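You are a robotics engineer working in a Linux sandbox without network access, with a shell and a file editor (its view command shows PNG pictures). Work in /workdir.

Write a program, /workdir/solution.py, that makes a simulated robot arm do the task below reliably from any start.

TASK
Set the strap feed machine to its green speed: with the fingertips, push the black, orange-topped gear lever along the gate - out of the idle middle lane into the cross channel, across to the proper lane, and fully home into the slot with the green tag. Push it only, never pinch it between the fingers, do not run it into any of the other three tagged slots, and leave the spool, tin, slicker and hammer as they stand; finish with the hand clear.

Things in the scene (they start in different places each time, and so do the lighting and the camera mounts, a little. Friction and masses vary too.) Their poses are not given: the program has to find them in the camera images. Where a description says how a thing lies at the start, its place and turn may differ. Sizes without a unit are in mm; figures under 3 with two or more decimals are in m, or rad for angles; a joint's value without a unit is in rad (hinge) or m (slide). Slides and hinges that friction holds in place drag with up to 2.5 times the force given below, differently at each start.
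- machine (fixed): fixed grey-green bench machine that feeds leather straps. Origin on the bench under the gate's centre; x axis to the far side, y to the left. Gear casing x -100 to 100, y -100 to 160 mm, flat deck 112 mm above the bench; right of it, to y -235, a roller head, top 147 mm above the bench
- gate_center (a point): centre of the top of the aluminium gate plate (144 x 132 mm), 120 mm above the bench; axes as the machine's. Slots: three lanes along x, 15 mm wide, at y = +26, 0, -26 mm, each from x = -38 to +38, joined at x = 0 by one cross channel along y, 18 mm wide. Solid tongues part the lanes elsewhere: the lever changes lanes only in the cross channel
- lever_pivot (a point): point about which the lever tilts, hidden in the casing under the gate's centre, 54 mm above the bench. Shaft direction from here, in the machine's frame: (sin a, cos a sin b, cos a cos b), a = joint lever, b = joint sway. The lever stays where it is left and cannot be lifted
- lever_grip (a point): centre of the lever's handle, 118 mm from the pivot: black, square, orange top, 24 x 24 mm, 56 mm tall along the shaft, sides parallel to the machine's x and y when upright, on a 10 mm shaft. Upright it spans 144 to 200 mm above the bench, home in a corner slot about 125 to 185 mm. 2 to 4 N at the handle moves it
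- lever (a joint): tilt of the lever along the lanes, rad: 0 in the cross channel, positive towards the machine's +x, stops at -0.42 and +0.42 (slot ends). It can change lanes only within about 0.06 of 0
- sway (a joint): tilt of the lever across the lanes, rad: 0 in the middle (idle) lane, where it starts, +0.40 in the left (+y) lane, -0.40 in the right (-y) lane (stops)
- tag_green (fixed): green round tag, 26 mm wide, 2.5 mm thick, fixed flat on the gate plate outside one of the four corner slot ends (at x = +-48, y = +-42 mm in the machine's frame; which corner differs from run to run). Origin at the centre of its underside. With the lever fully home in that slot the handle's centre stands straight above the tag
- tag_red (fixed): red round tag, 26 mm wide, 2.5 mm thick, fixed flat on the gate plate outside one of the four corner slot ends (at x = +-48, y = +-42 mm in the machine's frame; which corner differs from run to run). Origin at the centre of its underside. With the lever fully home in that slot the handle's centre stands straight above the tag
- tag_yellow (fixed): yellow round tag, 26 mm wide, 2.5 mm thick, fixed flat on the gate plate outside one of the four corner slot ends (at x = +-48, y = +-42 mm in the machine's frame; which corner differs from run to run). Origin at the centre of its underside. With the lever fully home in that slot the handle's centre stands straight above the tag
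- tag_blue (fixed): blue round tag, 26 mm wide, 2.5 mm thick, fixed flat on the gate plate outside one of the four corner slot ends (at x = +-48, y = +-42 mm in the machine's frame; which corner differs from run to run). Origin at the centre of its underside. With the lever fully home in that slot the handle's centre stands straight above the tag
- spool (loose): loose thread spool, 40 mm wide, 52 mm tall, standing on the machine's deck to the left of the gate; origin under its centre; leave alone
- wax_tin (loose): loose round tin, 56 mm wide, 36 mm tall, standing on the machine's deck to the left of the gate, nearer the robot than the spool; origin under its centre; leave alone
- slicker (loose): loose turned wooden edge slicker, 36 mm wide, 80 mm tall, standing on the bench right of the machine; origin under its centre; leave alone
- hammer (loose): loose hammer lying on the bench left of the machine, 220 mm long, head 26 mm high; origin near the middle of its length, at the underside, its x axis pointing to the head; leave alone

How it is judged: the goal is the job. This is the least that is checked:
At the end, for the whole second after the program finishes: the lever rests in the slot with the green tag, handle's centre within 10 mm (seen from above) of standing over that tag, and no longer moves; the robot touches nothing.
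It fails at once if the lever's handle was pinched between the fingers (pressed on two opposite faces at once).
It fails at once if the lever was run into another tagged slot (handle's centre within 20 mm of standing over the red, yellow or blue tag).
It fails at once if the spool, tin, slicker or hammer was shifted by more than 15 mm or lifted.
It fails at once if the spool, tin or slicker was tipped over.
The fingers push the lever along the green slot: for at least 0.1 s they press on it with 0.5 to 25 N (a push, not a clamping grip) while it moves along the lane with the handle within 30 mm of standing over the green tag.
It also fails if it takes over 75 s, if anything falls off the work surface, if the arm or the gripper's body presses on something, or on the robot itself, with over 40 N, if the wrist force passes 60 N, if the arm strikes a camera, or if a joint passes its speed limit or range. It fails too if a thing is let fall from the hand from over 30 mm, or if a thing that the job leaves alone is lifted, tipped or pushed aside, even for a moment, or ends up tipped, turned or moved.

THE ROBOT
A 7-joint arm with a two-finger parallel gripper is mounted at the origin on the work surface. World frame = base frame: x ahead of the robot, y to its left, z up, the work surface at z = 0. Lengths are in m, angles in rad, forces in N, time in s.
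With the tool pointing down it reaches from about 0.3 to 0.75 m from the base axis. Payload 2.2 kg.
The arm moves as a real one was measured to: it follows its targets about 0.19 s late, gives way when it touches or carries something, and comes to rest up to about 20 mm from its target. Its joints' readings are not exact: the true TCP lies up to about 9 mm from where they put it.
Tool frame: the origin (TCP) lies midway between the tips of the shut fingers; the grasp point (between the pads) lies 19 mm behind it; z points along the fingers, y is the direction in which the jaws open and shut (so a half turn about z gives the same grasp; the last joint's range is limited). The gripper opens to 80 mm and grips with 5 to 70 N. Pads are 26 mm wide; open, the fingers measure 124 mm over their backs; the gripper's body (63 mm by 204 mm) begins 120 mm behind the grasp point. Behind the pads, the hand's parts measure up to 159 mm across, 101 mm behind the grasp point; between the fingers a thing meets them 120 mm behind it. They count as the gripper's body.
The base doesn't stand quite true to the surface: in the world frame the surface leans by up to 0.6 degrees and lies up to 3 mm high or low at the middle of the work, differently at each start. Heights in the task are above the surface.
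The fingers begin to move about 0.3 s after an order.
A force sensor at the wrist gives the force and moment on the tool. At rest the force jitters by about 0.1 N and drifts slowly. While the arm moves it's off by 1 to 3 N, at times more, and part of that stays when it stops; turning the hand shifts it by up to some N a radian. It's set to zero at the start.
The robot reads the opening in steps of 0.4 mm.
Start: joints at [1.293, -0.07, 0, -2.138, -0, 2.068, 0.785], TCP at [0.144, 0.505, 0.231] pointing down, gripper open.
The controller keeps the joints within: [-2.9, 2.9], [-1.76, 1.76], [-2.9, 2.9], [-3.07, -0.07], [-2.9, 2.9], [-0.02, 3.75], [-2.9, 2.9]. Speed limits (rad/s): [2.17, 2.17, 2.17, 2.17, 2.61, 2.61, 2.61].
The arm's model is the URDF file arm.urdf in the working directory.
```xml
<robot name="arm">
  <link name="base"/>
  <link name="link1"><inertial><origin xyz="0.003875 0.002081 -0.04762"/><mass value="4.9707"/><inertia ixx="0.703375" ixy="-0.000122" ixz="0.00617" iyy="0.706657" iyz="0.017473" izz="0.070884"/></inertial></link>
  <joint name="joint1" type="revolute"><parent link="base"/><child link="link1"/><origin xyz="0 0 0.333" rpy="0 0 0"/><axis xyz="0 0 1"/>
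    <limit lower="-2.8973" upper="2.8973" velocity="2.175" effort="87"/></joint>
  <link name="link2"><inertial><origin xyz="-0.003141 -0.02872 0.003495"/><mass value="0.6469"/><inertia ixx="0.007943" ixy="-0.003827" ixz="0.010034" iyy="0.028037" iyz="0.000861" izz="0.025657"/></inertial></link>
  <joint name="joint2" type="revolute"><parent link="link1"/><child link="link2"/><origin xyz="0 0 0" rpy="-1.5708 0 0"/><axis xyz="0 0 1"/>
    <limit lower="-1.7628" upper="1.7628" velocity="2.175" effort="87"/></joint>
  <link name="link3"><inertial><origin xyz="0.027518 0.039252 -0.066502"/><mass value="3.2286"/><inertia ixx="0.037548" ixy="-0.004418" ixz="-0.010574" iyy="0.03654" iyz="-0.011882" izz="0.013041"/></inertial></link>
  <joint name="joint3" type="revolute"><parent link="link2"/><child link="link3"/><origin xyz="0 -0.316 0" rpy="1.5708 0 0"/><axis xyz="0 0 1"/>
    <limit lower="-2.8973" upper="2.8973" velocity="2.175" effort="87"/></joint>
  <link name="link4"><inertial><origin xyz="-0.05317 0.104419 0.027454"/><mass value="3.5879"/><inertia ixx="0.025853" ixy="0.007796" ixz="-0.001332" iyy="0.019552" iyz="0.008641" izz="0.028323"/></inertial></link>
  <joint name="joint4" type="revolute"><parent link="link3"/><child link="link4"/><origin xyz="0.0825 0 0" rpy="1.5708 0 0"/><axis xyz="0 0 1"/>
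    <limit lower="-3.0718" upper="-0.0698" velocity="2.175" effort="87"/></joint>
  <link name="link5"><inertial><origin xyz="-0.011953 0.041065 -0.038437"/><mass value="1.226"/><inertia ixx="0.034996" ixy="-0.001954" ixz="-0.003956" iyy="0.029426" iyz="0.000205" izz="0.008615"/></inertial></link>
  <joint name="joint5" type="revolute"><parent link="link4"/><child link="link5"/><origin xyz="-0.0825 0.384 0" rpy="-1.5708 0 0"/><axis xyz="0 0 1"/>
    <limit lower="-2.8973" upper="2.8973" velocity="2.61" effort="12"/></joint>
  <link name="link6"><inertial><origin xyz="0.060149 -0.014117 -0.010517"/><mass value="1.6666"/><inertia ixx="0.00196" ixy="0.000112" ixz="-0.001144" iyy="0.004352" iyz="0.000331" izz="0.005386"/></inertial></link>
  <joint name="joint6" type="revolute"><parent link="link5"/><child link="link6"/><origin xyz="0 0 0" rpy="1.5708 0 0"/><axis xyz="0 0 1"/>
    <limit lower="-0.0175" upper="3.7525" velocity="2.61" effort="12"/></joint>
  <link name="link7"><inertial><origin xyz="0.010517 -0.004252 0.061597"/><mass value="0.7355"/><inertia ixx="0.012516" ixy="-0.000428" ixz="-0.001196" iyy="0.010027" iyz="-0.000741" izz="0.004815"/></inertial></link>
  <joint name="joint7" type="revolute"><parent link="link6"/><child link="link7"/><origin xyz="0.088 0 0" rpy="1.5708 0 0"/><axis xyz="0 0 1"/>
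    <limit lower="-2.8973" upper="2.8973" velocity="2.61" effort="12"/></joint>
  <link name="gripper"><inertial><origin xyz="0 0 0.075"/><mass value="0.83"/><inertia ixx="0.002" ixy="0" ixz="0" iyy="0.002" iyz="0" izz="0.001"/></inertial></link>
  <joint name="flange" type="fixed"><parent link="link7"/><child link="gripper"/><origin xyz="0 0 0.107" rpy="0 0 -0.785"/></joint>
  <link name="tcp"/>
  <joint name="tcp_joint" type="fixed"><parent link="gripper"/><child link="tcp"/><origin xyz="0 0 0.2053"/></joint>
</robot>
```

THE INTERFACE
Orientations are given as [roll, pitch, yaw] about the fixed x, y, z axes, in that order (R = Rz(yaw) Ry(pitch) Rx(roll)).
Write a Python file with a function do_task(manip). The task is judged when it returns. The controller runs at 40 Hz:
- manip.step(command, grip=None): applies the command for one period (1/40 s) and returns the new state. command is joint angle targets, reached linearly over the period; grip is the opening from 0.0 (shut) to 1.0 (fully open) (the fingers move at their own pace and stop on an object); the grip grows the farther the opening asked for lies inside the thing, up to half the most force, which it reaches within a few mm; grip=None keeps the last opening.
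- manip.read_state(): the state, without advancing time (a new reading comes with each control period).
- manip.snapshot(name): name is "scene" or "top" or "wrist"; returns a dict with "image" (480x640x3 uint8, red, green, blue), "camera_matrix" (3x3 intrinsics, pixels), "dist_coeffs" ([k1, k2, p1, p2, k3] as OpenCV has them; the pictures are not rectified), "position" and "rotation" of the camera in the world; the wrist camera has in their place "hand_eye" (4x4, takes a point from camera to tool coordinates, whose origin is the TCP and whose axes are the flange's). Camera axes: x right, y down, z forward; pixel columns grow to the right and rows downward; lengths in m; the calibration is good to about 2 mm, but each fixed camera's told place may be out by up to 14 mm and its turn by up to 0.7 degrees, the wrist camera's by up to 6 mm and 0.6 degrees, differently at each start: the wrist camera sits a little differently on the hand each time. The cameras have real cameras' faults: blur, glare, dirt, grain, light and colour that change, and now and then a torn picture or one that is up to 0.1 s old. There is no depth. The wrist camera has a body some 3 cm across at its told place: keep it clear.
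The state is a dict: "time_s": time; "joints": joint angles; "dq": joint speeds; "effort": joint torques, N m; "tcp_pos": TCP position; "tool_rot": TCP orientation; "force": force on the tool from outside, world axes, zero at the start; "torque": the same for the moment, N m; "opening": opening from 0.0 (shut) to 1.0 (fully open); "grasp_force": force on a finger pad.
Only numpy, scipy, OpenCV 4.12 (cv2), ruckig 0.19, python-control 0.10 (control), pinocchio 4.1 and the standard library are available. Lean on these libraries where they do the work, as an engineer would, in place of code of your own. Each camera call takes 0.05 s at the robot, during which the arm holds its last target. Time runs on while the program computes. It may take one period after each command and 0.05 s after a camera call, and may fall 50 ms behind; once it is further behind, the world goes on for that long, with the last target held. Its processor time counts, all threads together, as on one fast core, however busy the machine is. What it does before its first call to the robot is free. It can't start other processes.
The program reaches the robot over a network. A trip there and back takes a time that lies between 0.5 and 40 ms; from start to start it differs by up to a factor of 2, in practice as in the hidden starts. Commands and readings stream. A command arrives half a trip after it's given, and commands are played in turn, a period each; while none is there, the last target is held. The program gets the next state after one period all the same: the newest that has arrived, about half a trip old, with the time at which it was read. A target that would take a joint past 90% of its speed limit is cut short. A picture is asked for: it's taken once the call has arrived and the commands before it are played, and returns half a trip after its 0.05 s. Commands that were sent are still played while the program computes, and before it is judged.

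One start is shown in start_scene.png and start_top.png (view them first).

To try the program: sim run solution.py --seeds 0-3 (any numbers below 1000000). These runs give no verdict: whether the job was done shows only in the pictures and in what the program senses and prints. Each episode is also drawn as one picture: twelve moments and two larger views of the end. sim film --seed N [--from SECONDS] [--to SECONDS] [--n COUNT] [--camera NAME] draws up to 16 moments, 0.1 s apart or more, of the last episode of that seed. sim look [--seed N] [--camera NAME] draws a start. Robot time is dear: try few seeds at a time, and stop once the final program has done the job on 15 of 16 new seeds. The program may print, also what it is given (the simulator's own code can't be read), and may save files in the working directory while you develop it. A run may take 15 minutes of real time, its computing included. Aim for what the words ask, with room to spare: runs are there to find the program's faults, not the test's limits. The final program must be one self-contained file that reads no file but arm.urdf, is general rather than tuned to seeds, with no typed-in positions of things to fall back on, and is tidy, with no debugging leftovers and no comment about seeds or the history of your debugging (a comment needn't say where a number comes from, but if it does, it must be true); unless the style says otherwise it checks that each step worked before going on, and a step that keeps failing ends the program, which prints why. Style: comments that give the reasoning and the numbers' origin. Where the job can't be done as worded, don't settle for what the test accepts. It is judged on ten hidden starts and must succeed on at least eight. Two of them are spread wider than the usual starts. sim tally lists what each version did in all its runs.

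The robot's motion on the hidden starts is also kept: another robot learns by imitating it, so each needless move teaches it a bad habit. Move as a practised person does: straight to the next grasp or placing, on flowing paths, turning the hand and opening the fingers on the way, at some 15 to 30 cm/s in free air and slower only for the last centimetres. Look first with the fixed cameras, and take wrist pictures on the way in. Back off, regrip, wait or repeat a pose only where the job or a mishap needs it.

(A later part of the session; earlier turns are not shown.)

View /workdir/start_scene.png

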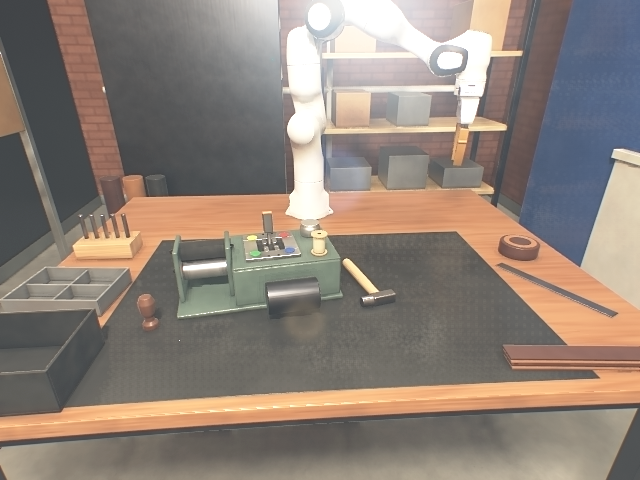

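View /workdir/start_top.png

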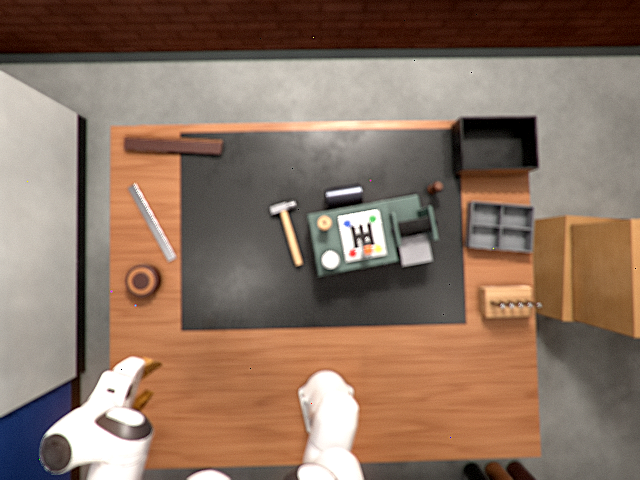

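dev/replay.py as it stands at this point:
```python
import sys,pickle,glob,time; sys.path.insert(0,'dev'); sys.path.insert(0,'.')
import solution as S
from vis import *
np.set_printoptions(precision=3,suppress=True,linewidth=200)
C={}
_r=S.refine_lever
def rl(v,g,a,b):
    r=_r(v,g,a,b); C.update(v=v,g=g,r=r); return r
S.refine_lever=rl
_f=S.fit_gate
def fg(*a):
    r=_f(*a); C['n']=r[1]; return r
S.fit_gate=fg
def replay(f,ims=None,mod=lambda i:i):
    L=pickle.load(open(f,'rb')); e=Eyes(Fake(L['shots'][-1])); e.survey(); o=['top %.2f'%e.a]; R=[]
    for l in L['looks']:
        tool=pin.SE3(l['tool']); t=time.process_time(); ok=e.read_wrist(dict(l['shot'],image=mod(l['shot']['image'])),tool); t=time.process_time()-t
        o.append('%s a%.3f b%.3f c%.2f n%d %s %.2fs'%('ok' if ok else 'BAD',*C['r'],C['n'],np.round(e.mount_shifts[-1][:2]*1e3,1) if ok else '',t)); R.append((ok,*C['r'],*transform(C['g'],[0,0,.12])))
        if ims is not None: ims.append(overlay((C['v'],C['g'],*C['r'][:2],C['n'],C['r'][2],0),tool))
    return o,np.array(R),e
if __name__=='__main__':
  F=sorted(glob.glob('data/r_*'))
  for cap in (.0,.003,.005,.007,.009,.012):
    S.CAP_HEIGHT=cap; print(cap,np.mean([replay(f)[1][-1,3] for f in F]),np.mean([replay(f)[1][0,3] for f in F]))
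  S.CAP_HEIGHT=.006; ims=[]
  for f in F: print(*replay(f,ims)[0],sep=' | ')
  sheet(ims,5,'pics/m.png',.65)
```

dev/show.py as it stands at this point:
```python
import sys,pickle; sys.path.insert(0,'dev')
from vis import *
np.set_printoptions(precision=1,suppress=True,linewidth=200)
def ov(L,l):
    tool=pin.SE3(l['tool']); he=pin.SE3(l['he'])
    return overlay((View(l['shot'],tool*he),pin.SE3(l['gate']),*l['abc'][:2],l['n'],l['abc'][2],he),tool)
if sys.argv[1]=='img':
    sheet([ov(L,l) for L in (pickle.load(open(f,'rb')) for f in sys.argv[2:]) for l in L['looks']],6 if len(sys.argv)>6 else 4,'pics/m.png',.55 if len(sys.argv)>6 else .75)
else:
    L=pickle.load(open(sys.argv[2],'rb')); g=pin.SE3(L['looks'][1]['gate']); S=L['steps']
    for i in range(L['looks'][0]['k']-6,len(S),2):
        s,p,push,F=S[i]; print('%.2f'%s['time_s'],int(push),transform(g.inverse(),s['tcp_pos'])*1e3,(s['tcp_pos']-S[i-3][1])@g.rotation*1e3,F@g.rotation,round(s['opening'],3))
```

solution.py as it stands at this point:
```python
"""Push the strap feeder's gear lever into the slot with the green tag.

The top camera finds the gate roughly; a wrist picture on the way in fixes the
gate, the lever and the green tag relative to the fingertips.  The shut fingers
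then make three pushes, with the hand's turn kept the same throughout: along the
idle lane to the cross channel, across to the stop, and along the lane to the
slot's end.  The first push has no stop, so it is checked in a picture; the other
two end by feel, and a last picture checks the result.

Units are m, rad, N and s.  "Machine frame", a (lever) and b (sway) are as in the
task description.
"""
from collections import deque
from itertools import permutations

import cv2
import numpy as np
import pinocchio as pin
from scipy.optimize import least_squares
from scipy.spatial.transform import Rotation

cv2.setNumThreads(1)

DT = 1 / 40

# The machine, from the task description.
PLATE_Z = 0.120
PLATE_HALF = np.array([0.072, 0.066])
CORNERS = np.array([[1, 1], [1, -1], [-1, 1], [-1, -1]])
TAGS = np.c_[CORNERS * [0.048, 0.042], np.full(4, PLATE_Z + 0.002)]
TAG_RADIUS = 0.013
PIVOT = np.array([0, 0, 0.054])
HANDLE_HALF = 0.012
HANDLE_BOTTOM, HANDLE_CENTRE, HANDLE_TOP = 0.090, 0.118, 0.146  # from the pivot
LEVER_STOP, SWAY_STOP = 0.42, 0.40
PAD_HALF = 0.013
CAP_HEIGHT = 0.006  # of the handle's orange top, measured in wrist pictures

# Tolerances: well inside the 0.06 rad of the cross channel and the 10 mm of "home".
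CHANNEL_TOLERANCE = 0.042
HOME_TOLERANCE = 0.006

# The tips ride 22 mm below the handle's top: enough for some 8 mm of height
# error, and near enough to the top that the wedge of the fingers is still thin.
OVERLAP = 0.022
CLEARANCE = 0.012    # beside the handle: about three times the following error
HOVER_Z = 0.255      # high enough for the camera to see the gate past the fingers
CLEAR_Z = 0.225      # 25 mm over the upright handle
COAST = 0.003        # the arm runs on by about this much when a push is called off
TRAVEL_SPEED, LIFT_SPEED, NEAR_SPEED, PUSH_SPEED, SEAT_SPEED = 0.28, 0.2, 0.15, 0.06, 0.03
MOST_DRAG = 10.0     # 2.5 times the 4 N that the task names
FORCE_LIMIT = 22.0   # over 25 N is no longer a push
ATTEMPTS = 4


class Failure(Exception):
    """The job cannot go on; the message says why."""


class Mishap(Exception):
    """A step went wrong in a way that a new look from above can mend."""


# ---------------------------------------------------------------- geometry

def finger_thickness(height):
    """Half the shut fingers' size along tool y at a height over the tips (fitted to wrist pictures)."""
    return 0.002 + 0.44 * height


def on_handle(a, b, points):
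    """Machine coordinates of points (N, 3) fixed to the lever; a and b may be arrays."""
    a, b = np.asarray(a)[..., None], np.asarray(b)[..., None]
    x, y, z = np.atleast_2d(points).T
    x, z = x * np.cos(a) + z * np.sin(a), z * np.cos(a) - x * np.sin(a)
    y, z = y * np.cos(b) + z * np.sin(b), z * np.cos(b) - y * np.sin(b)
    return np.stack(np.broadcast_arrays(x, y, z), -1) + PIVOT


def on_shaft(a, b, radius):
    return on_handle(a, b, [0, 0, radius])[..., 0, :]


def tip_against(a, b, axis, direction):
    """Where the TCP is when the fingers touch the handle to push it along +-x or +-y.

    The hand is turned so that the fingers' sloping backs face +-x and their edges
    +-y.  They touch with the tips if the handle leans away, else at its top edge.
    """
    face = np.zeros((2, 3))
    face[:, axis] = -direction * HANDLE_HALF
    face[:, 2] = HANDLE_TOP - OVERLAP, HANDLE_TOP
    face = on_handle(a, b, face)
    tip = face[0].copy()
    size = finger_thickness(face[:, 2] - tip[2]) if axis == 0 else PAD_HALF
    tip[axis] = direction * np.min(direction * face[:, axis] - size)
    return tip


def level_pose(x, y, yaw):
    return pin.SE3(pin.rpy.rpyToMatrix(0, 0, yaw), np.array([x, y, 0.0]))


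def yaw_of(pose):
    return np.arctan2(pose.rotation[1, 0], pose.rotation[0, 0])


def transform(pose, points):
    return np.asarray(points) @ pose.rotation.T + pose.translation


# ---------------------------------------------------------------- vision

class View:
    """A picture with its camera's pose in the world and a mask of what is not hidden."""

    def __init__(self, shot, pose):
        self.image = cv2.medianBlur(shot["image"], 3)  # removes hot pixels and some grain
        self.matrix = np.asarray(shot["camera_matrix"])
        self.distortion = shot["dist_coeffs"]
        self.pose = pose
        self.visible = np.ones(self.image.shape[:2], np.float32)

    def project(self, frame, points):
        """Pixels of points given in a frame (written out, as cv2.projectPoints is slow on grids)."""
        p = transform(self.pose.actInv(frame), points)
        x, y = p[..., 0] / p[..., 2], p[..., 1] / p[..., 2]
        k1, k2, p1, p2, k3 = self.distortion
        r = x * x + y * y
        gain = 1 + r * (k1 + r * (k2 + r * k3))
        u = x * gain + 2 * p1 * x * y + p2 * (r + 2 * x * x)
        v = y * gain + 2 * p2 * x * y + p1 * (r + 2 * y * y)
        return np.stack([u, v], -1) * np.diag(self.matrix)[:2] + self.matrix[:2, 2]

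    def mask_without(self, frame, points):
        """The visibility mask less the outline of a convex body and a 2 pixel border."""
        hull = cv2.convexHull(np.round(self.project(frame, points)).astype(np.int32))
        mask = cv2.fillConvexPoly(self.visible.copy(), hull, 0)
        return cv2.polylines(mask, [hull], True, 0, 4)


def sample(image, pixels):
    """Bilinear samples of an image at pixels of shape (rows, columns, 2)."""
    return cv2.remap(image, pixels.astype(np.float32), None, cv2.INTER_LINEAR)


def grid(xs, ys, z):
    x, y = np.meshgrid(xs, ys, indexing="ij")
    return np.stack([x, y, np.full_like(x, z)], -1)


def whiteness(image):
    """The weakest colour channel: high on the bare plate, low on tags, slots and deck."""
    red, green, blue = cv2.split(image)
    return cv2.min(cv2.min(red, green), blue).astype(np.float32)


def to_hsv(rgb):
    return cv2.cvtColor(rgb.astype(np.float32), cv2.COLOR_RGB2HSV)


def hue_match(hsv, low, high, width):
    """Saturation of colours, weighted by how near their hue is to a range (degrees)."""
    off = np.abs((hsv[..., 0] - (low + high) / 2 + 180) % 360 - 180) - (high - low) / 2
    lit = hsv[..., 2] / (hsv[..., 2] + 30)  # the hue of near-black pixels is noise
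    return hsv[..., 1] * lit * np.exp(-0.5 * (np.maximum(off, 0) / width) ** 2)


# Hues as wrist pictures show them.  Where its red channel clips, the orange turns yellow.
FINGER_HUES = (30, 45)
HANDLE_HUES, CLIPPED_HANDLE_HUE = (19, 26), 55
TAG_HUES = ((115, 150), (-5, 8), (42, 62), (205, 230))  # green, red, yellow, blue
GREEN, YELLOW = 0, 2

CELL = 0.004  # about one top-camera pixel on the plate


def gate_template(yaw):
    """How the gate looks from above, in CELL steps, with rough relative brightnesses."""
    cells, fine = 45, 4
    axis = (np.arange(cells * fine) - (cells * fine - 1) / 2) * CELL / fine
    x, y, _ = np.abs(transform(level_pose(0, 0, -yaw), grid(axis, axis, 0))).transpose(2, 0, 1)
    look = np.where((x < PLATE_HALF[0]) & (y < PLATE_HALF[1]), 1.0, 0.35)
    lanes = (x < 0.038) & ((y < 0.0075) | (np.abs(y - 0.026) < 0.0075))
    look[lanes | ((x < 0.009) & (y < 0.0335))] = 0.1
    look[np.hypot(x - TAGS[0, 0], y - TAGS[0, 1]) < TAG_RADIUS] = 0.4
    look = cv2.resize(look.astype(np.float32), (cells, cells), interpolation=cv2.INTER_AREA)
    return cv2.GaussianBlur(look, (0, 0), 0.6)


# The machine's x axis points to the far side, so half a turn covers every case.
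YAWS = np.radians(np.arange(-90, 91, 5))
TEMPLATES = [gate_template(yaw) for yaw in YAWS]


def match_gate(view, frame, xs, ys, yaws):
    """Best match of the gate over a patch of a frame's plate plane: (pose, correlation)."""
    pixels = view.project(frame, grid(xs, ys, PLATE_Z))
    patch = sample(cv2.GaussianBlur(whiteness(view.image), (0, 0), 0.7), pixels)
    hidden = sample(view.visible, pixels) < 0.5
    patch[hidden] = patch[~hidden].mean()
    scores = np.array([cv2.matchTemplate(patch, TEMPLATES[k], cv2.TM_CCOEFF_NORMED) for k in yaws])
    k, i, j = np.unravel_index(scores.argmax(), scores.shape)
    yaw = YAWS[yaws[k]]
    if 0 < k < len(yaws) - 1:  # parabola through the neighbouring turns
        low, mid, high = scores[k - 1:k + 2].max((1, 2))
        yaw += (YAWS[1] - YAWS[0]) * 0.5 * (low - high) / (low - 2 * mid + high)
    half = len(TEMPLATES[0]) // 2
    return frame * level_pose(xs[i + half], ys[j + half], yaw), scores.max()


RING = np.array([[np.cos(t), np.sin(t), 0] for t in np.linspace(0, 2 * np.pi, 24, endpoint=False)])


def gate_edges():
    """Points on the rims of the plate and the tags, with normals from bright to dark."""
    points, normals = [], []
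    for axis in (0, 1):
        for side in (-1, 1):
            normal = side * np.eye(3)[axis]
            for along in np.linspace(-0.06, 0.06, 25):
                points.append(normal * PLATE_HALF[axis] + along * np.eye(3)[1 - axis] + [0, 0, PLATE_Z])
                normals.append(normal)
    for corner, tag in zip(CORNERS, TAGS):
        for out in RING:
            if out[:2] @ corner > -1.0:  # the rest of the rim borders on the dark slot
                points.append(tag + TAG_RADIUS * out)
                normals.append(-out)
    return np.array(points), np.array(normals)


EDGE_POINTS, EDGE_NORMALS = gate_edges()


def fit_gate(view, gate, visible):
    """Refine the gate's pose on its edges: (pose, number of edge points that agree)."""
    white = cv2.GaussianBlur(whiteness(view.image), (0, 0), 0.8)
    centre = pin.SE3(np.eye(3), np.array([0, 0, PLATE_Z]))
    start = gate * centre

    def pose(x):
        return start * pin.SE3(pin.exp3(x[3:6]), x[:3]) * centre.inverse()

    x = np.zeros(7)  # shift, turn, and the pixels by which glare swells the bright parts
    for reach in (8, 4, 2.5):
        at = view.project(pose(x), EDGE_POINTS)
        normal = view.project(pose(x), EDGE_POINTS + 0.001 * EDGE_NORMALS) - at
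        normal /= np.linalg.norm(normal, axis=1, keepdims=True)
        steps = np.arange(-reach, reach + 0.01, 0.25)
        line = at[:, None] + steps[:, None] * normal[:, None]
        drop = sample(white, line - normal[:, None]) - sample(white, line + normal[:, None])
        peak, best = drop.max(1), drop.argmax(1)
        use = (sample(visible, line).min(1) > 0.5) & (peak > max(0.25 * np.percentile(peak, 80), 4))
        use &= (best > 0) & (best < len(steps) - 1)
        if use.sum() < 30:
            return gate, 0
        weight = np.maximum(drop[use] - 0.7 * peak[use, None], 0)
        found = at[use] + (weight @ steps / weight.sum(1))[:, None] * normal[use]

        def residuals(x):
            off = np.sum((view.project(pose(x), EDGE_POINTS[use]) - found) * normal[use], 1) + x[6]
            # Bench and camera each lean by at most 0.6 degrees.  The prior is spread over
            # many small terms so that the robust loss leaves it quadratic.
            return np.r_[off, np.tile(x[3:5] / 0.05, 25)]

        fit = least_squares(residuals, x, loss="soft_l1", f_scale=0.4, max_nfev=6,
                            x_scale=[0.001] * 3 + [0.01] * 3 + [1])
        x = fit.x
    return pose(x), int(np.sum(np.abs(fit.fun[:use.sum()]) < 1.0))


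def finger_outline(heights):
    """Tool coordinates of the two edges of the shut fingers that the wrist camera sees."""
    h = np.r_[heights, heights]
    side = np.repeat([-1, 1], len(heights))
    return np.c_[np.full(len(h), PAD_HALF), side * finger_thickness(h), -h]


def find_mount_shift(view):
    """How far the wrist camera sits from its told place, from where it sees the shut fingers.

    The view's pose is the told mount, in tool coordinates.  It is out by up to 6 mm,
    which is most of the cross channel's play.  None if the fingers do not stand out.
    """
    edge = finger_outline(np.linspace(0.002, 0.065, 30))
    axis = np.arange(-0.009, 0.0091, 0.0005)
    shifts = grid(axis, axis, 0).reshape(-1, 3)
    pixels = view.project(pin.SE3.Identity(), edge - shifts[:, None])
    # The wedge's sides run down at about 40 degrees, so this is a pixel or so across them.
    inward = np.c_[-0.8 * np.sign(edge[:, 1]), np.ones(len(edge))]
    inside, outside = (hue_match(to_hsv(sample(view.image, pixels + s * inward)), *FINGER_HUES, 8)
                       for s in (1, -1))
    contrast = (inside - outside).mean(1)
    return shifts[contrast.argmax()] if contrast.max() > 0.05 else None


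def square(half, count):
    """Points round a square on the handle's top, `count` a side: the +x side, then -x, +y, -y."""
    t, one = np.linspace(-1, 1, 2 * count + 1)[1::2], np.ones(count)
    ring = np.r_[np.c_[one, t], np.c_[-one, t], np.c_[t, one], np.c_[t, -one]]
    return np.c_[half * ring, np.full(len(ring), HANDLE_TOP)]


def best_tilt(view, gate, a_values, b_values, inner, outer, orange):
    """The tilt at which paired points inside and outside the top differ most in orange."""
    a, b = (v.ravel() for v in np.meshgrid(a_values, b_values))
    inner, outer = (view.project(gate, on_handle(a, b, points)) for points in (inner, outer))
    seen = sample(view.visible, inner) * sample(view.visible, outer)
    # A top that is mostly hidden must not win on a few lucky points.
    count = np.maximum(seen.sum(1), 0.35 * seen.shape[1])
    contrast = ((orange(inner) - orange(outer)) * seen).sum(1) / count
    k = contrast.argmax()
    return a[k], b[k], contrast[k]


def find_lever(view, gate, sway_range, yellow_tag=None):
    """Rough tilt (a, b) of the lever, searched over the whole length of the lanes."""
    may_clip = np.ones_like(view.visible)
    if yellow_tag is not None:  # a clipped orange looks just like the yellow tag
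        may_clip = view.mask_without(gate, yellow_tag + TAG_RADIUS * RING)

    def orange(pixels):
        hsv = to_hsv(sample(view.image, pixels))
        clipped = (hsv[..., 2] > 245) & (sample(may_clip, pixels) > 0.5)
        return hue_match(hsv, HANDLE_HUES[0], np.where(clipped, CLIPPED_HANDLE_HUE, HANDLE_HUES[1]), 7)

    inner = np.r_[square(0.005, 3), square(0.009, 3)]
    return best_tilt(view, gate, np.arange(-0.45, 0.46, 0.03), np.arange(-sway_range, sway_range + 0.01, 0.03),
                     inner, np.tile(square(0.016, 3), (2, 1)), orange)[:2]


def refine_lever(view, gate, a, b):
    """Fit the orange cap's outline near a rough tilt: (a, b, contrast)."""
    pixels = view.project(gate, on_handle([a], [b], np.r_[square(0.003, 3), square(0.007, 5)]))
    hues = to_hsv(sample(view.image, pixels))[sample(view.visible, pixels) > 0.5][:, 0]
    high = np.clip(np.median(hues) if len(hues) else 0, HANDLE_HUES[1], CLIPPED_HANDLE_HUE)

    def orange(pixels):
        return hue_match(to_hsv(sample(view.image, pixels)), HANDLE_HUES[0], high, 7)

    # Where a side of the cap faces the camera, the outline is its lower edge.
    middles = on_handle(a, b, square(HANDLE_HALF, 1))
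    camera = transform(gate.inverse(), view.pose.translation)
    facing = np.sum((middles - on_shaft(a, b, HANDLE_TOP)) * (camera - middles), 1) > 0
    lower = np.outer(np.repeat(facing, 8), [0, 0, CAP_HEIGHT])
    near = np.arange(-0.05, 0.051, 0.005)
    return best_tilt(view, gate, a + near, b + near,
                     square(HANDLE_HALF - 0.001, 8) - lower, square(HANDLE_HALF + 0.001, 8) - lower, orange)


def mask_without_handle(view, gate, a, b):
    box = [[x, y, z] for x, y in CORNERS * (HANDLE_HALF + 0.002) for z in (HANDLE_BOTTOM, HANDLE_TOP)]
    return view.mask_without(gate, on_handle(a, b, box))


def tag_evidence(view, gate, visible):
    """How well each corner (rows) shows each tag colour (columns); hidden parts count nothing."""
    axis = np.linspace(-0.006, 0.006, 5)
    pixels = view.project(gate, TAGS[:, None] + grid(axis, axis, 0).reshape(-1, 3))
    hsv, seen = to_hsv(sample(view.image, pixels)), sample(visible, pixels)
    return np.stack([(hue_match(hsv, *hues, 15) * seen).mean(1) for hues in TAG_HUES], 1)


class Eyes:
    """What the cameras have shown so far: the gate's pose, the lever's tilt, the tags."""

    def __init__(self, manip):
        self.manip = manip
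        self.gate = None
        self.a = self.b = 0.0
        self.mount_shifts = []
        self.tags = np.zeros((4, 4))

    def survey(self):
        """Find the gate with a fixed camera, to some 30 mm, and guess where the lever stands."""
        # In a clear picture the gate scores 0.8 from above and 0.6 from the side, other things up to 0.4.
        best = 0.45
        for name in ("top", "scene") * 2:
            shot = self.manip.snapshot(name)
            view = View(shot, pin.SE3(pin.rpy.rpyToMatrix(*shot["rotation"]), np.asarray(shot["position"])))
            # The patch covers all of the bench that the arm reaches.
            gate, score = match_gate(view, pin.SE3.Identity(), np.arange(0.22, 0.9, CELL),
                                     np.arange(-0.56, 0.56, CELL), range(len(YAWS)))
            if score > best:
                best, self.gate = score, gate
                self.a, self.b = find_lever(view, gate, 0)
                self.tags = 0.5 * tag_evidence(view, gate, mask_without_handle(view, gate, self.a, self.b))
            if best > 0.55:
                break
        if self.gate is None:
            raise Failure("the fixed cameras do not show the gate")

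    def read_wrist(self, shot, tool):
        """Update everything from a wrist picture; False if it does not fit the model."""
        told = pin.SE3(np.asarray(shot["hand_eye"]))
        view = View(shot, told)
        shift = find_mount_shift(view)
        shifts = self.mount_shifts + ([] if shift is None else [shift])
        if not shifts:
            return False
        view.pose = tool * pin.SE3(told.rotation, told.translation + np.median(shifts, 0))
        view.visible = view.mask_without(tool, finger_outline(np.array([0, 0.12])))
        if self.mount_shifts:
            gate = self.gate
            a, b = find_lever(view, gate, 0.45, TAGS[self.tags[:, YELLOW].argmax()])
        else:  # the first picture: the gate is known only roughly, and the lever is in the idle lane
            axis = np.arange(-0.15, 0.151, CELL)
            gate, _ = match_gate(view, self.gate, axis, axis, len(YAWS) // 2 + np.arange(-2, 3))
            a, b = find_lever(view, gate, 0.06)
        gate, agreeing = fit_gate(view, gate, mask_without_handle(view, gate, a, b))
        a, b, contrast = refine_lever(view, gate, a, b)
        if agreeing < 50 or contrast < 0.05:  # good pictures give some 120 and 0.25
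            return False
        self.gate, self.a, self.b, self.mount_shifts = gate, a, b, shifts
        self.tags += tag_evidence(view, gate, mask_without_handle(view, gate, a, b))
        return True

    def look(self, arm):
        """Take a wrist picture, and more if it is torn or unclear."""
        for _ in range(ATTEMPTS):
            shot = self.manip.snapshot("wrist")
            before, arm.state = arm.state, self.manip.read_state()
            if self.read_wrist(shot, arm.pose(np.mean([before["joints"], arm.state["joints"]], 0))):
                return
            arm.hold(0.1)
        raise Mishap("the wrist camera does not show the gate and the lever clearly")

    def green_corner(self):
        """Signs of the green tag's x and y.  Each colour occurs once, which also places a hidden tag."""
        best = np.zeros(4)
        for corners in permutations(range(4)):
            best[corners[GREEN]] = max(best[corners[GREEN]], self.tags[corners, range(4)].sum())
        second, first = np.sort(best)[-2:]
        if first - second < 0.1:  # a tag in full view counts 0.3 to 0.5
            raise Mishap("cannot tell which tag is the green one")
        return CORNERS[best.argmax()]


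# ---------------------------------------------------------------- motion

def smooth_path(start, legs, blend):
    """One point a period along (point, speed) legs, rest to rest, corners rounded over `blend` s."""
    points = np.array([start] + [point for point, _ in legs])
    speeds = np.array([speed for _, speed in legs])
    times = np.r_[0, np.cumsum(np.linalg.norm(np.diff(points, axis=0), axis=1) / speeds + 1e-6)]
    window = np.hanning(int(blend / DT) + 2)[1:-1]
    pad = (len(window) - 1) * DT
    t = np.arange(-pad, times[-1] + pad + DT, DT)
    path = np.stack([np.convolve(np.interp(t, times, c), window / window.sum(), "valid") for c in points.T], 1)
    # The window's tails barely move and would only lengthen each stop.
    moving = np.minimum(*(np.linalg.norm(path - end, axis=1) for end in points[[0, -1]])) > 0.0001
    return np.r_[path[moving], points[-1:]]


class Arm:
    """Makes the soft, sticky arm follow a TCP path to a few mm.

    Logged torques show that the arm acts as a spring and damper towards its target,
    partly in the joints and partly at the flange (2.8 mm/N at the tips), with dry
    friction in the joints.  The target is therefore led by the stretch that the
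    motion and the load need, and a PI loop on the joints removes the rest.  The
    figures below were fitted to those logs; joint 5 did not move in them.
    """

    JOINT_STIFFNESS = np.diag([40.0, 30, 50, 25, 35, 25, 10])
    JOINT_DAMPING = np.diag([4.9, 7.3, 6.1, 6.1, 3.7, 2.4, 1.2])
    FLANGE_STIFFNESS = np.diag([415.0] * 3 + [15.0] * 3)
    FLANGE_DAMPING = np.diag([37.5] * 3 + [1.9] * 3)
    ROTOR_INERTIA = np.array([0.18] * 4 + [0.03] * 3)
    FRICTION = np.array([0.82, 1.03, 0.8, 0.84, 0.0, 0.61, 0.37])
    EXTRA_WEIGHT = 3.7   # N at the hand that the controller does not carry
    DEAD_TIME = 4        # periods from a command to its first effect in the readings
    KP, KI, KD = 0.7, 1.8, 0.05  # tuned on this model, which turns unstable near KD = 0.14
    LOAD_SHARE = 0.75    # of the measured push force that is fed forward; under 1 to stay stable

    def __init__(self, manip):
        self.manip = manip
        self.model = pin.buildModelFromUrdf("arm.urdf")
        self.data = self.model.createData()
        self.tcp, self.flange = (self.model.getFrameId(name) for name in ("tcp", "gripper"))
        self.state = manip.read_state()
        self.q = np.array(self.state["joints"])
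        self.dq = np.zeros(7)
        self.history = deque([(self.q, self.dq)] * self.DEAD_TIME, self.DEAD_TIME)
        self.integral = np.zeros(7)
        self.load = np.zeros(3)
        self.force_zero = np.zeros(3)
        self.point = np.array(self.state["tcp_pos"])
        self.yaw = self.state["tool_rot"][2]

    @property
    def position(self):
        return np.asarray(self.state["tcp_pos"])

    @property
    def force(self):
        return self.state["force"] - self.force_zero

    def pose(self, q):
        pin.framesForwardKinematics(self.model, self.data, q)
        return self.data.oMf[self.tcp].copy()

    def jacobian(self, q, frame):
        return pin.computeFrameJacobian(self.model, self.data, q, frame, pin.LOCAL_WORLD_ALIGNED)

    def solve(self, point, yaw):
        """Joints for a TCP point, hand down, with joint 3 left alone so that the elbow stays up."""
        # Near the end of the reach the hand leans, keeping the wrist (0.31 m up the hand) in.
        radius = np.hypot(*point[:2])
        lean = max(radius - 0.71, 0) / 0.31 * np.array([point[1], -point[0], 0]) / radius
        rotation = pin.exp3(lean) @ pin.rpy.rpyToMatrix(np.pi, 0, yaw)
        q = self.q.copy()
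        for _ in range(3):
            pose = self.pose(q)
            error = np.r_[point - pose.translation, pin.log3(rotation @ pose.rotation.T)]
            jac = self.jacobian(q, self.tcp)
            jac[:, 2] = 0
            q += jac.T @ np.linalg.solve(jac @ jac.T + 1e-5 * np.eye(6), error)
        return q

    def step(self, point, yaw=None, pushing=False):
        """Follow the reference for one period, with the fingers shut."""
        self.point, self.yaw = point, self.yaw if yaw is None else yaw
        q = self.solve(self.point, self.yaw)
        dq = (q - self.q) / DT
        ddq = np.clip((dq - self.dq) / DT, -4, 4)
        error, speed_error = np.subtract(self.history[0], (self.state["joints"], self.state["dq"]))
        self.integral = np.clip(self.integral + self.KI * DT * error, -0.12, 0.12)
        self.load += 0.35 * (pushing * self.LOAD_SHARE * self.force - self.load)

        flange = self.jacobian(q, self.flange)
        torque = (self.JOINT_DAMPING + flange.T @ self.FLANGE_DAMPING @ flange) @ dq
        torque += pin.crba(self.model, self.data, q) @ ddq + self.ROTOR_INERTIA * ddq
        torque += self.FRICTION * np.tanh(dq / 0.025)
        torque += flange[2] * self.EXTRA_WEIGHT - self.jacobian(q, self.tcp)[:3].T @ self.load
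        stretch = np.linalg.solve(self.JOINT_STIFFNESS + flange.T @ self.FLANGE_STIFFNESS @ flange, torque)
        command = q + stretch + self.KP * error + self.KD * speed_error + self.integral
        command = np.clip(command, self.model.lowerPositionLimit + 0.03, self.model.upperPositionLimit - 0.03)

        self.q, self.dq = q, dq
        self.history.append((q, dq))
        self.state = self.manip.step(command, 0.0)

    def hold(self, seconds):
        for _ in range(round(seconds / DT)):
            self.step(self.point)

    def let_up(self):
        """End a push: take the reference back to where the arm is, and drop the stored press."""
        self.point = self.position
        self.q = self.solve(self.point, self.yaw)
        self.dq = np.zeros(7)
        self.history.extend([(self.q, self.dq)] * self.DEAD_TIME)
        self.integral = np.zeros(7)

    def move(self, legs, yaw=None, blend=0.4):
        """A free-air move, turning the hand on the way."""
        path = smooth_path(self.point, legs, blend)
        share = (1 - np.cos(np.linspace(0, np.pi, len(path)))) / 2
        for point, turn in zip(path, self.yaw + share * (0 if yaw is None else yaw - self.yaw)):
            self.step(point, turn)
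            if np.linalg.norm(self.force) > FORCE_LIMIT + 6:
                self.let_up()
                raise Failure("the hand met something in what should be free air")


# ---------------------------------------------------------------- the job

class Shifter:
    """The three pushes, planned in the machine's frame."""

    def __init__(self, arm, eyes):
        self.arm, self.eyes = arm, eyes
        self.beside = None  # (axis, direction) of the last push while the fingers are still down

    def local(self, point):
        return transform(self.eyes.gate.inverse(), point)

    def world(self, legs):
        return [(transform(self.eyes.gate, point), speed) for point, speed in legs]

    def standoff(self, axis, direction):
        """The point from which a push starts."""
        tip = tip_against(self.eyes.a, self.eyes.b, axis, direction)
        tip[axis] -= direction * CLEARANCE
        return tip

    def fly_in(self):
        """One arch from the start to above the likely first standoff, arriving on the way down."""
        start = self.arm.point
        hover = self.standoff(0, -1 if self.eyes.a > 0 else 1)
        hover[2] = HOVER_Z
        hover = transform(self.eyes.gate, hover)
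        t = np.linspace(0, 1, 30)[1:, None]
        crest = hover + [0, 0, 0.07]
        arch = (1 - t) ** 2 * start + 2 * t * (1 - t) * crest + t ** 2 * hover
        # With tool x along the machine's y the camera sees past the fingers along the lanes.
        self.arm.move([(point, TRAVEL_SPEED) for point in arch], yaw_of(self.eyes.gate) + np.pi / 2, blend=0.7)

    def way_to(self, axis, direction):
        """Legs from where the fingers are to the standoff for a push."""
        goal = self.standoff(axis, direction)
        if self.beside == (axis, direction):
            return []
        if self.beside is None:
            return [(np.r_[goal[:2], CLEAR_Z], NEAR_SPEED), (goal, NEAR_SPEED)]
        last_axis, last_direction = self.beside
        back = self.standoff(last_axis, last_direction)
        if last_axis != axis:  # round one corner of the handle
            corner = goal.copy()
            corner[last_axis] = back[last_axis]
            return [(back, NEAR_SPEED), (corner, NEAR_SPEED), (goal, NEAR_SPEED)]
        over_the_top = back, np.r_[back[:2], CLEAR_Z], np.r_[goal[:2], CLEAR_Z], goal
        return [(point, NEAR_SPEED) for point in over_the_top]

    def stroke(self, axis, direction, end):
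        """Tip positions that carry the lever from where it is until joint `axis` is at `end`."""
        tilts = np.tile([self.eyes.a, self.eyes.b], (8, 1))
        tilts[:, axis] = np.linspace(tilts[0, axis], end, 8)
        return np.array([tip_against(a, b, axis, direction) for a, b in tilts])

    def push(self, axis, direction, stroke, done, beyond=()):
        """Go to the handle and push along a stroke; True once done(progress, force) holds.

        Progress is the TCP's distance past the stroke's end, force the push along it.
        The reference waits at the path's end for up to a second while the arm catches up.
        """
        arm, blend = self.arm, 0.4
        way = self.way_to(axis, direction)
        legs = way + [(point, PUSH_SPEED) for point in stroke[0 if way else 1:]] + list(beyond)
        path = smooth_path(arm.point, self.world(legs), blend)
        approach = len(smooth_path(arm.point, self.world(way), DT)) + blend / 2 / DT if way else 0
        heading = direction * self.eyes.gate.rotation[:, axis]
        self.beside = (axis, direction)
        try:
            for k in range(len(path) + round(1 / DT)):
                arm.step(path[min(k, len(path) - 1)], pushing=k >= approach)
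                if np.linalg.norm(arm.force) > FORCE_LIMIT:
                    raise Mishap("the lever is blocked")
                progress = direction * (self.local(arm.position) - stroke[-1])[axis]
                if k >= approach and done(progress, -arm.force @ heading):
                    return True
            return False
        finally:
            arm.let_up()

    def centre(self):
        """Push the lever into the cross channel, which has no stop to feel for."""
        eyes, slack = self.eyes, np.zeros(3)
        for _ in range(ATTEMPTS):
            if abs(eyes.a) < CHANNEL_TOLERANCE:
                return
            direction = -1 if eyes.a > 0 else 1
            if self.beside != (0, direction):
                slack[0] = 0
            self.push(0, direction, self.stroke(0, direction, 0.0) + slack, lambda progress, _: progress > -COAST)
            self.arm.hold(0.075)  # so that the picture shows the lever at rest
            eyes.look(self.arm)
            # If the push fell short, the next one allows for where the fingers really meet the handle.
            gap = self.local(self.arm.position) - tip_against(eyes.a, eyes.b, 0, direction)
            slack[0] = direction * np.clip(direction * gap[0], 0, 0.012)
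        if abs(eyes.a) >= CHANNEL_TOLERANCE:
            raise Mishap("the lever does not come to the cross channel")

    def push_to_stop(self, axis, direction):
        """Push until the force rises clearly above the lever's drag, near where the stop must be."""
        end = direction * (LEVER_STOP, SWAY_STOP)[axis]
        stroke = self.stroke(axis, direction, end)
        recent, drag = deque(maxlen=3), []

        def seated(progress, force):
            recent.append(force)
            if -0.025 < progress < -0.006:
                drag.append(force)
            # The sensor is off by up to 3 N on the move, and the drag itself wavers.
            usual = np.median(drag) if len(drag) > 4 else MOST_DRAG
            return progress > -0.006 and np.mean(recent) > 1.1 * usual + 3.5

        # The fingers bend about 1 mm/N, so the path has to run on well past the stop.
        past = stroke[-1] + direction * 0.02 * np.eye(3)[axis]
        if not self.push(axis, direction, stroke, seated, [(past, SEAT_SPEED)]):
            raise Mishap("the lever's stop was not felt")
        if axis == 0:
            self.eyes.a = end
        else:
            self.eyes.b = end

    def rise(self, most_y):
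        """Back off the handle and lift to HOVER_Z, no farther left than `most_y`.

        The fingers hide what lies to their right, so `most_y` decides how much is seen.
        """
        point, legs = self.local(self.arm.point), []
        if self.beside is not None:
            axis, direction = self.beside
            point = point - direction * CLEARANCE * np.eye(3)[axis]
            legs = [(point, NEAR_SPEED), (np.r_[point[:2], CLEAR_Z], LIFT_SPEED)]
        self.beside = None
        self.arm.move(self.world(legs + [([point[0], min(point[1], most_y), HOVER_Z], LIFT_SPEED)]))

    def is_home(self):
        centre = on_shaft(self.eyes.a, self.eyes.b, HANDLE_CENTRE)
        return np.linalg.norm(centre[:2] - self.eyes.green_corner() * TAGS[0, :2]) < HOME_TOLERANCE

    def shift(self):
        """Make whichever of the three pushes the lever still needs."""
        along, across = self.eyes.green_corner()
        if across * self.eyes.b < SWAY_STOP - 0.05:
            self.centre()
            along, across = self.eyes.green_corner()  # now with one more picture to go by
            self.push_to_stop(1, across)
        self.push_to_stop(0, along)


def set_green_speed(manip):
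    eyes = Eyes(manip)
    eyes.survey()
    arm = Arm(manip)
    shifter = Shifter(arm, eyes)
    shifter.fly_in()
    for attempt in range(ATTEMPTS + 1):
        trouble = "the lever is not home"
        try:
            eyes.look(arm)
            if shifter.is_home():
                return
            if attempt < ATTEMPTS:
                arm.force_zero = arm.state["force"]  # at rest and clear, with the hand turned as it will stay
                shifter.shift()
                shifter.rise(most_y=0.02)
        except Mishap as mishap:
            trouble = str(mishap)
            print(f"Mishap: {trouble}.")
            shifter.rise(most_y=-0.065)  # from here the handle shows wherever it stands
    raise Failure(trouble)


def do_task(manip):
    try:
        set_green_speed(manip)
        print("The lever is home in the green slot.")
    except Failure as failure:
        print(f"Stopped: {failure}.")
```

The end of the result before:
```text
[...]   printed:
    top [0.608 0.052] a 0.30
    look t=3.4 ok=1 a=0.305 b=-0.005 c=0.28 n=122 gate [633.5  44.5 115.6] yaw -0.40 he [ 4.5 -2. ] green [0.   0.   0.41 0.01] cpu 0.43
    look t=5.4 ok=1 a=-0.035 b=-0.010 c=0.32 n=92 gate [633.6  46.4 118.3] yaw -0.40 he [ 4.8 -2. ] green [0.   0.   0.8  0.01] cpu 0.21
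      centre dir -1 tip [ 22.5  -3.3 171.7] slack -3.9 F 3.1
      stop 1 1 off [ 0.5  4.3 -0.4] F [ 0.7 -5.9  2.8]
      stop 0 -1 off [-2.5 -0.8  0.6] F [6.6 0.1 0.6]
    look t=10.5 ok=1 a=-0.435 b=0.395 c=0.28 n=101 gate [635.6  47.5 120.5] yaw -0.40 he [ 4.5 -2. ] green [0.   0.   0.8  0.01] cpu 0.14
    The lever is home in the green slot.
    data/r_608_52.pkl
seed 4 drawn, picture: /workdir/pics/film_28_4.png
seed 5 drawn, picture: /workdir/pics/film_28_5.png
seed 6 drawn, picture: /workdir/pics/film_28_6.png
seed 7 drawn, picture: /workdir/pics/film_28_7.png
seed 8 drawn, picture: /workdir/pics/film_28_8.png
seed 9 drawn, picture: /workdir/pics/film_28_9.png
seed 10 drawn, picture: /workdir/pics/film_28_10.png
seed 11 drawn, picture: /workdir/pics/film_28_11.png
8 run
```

```bash
cd /workdir; python3 - <<'E'
s=open('solution.py').read()
def rep(a,b):
    global s
    assert s.count(a)==1,(s.count(a),a); s=s.replace(a,b)
rep("COAST = 0.003        # the arm runs on by about this much when a push is called off","COAST = 0.005        # measured: the handle runs on by about this much once a push is called off")
rep("""        radius = np.hypot(*point[:2])
        lean = max(radius - 0.71, 0) / 0.31 * np.array([point[1], -point[0], 0]) / radius
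""","""        # The lean sets in gradually around 0.71 m, where the elbow is nearly straight.
        radius = np.hypot(*point[:2])
        excess = 0.015 * np.logaddexp(0, (radius - 0.71) / 0.015)
        lean = excess / 0.31 * np.array([point[1], -point[0], 0]) / radius
""")
rep("> FORCE_LIMIT + 6:","> COLLISION_FORCE:")
rep("ATTEMPTS = 4","COLLISION_FORCE = 35.0  # above what is left over from a blocked push, below the 40 N allowed\nATTEMPTS = 4")
open('solution.py','w').write(s)
E
python3 dev/fake.py | grep '^[(a-z]'
cat > dev/stress.py <<'E'
from replay import *
from multiprocessing import Pool
rng=np.random.default_rng(0)
u8=lambda x:np.clip(x,0,255).astype('u1')
def tear(i):
    i=i.copy(); i[230:]=np.roll(i[230:],8,1); return i
mods=dict(bright=lambda i:u8(i*1.35),dark=lambda i:u8(i*.35+rng.normal(0,3,i.shape)),noise=lambda i:u8(i+rng.normal(0,14,i.shape)),
 blur=lambda i:cv2.GaussianBlur(i,(0,0),1.8),warm=lambda i:u8(i*[1.15,1,.8]),cold=lambda i:u8(i*[.85,1,1.18]),green=lambda i:u8(i*[.92,1.1,.92]),veil=lambda i:u8(i*.55+100))
def one(f):
    _,B,e0=replay(f); o=[]
    for k,m in mods.items():
        _,R,e=replay(f,mod=m)
        try: g=(e.green_corner()==e0.green_corner()).all()
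        except Mishap: g='unsure'
        d=abs(R-B); 
        if not R[:,0].all() or d[:,1:3].max()>.021 or d[:,4:6].max()>.003 or g is not np.True_: o.append('%s %s ok%s dab%s dg%s c%s %s'%(f,k,R[:,0],d[:,1:3].max(1),d[:,4:].max(1)*1e3,R[:,3],g))
    return o
with Pool(4) as P:
    F=sorted(glob.glob('data/r_*')+glob.glob('data/old/r_*')); print(len(F)*len(mods),'cases')
    for o in P.map(one,F):
        for l in o: print(l)
E
OMP_NUM_THREADS=1 python3 dev/stress.py; python3 dev/show.py img data/r_*
```

View /workdir/pics/m.png

```text
(0.55, -0.05, -0.4) 0.35 3 (-1, 1) T10.3 [-0.42  0.4 ] [[0.35, 0.35], [0.007, 0.007]] Fmax 9.3 fly [0.957 1.632 1.191] near [1.681 2.814 1.727]
(0.55, -0.05, -0.4) 0.35 9 (-1, -1) T10.4 [-0.42 -0.4 ] [[0.35, 0.35], [0.01, 0.01]] Fmax 17.4 fly [0.957 1.632 1.191] near [2.55  2.311 1.908]
(0.68, 0.05, 0.2) 0.35 6 (1, -1) T10.5 [ 0.42 -0.4 ] [[0.35, 0.35], [0.007, 0.007]] Fmax 15.9 fly [3.34  4.001 4.203] near [4.842 5.911 4.942]
(0.6, 0.25, 0.5) -0.1 9 (1, 1) T9.4 [0.42 0.4 ] [[-0.1, -0.1], [-0.037, -0.037]] Fmax 17.3 fly [3.143 2.973 1.456] near [2.655 3.201 3.99 ]
(0.6, 0.25, 0.5) -0.1 2 (1, 1) T8.8 [0.42 0.4 ] [[-0.1, -0.1], [-0.009, -0.009]] Fmax 8.5 fly [2.685 1.98  1.618] near [2.402 3.407 3.582]
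(0.6, 0, 0) -0.3 5 (1, 1) T9.9 [0.42 0.4 ] [[-0.3, -0.3], [-0.011, -0.011]] Fmax 14.3 fly [1.771 2.981 1.18 ] near [2.557 3.145 2.748]
96 cases
data/old/r_524_-36.pkl bright ok[1. 1. 1. 1.] dab[0.    0.01  0.005 0.865] dg[0.946 0.785 2.979 2.894] c[0.097 0.125 0.208 0.108] True
data/old/r_524_-36.pkl dark ok[1. 1. 1. 1.] dab[0.015 0.01  0.005 0.155] dg[0.215 0.018 0.418 0.401] c[0.118 0.201 0.233 0.062] True
data/old/r_524_-36.pkl cold ok[1. 1. 1. 0.] dab[0.03  0.015 0.01  0.035] dg[1.77  1.528 2.733 1.961] c[0.081 0.084 0.143 0.013] True
data/old/r_524_-36.pkl green ok[1. 1. 1. 1.] dab[0.42  0.095 0.01  0.01 ] dg[3.249 3.211 3.441 3.225] c[0.103 0.228 0.258 0.099] True
data/old/r_524_-36.pkl veil ok[1. 1. 1. 0.] dab[0.    0.005 0.    0.085] dg[0.436 0.338 0.435 0.224] c[0.116 0.12  0.153 0.025] True
data/old/r_568_24.pkl green ok[1. 1. 1.] dab[0.03  0.325 0.7  ] dg[2.445 3.053 2.511] c[0.205 0.109 0.11 ] True
data/old/r_620_168.pkl green ok[1. 1. 1.] dab[0.015 0.385 0.6  ] dg[2.803 2.473 3.482] c[0.22  0.087 0.087] True
data/r_560_-92.pkl green ok[1. 1. 1.] dab[0.005 0.01  0.715] dg[2.433 2.25  2.416] c[0.284 0.288 0.087] True
data/r_560_100.pkl cold ok[0. 0. 0.] dab[0.39  0.425 0.005] dg[1.948 2.308 1.249] c[0.323 0.323 0.323] True
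data/r_560_100.pkl green ok[0. 0. 0.] dab[0.39  0.425 0.005] dg[1.948 2.308 1.249] c[0.323 0.323 0.323] True
data/r_592_248.pkl cold ok[0. 0. 0.] dab[0.72 0.43 0.  ] dg[2.684 1.33  0.59 ] c[0.24 0.24 0.24] True
data/r_592_248.pkl green ok[0. 0. 0.] dab[0.72 0.43 0.  ] dg[2.684 1.33  0.59 ] c[0.24 0.24 0.24] True
data/r_592_248.pkl veil ok[0. 0. 0.] dab[0.72 0.43 0.  ] dg[2.684 1.33  0.59 ] c[0.24 0.24 0.24] True
data/r_608_20.pkl noise ok[1. 1. 1.] dab[0.015 0.015 0.015] dg[0.452 3.795 1.053] c[0.2   0.233 0.181] True
data/r_608_20.pkl cold ok[1. 1. 1.] dab[0.015 0.01  0.035] dg[1.697 1.942 2.082] c[0.127 0.146 0.072] True
data/r_608_52.pkl green ok[1. 1. 1.] dab[0.015 0.01  0.705] dg[1.642 2.047 2.019] c[0.167 0.32  0.094] True
data/r_636_-60.pkl green ok[1. 1.] dab[0.015 0.715] dg[2.009 2.065] c[0.191 0.114] True
data/r_636_52.pkl dark ok[1. 0. 1.] dab[0.005 0.04  0.   ] dg[6.205 3.704 6.216] c[0.095 0.038 0.104] True
data/r_636_52.pkl noise ok[1. 1. 1.] dab[0.    0.005 0.005] dg[4.99  1.79  3.697] c[0.111 0.108 0.138] True
data/r_636_52.pkl warm ok[1. 1. 1.] dab[0.005 0.005 0.005] dg[1.509 4.004 1.588] c[0.243 0.281 0.221] True
data/r_636_52.pkl cold ok[0. 0. 0.] dab[0.41  0.43  0.005] dg[0.33  4.883 1.588] c[0.221 0.221 0.221] True
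data/r_636_52.pkl green ok[0. 0. 0.] dab[0.41  0.43  0.005] dg[0.33  4.883 1.588] c[0.221 0.221 0.221] True
data/r_636_52.pkl veil ok[0. 0. 0.] dab[0.41  0.43  0.005] dg[0.33  4.883 1.588] c[0.221 0.221 0.221] True
```

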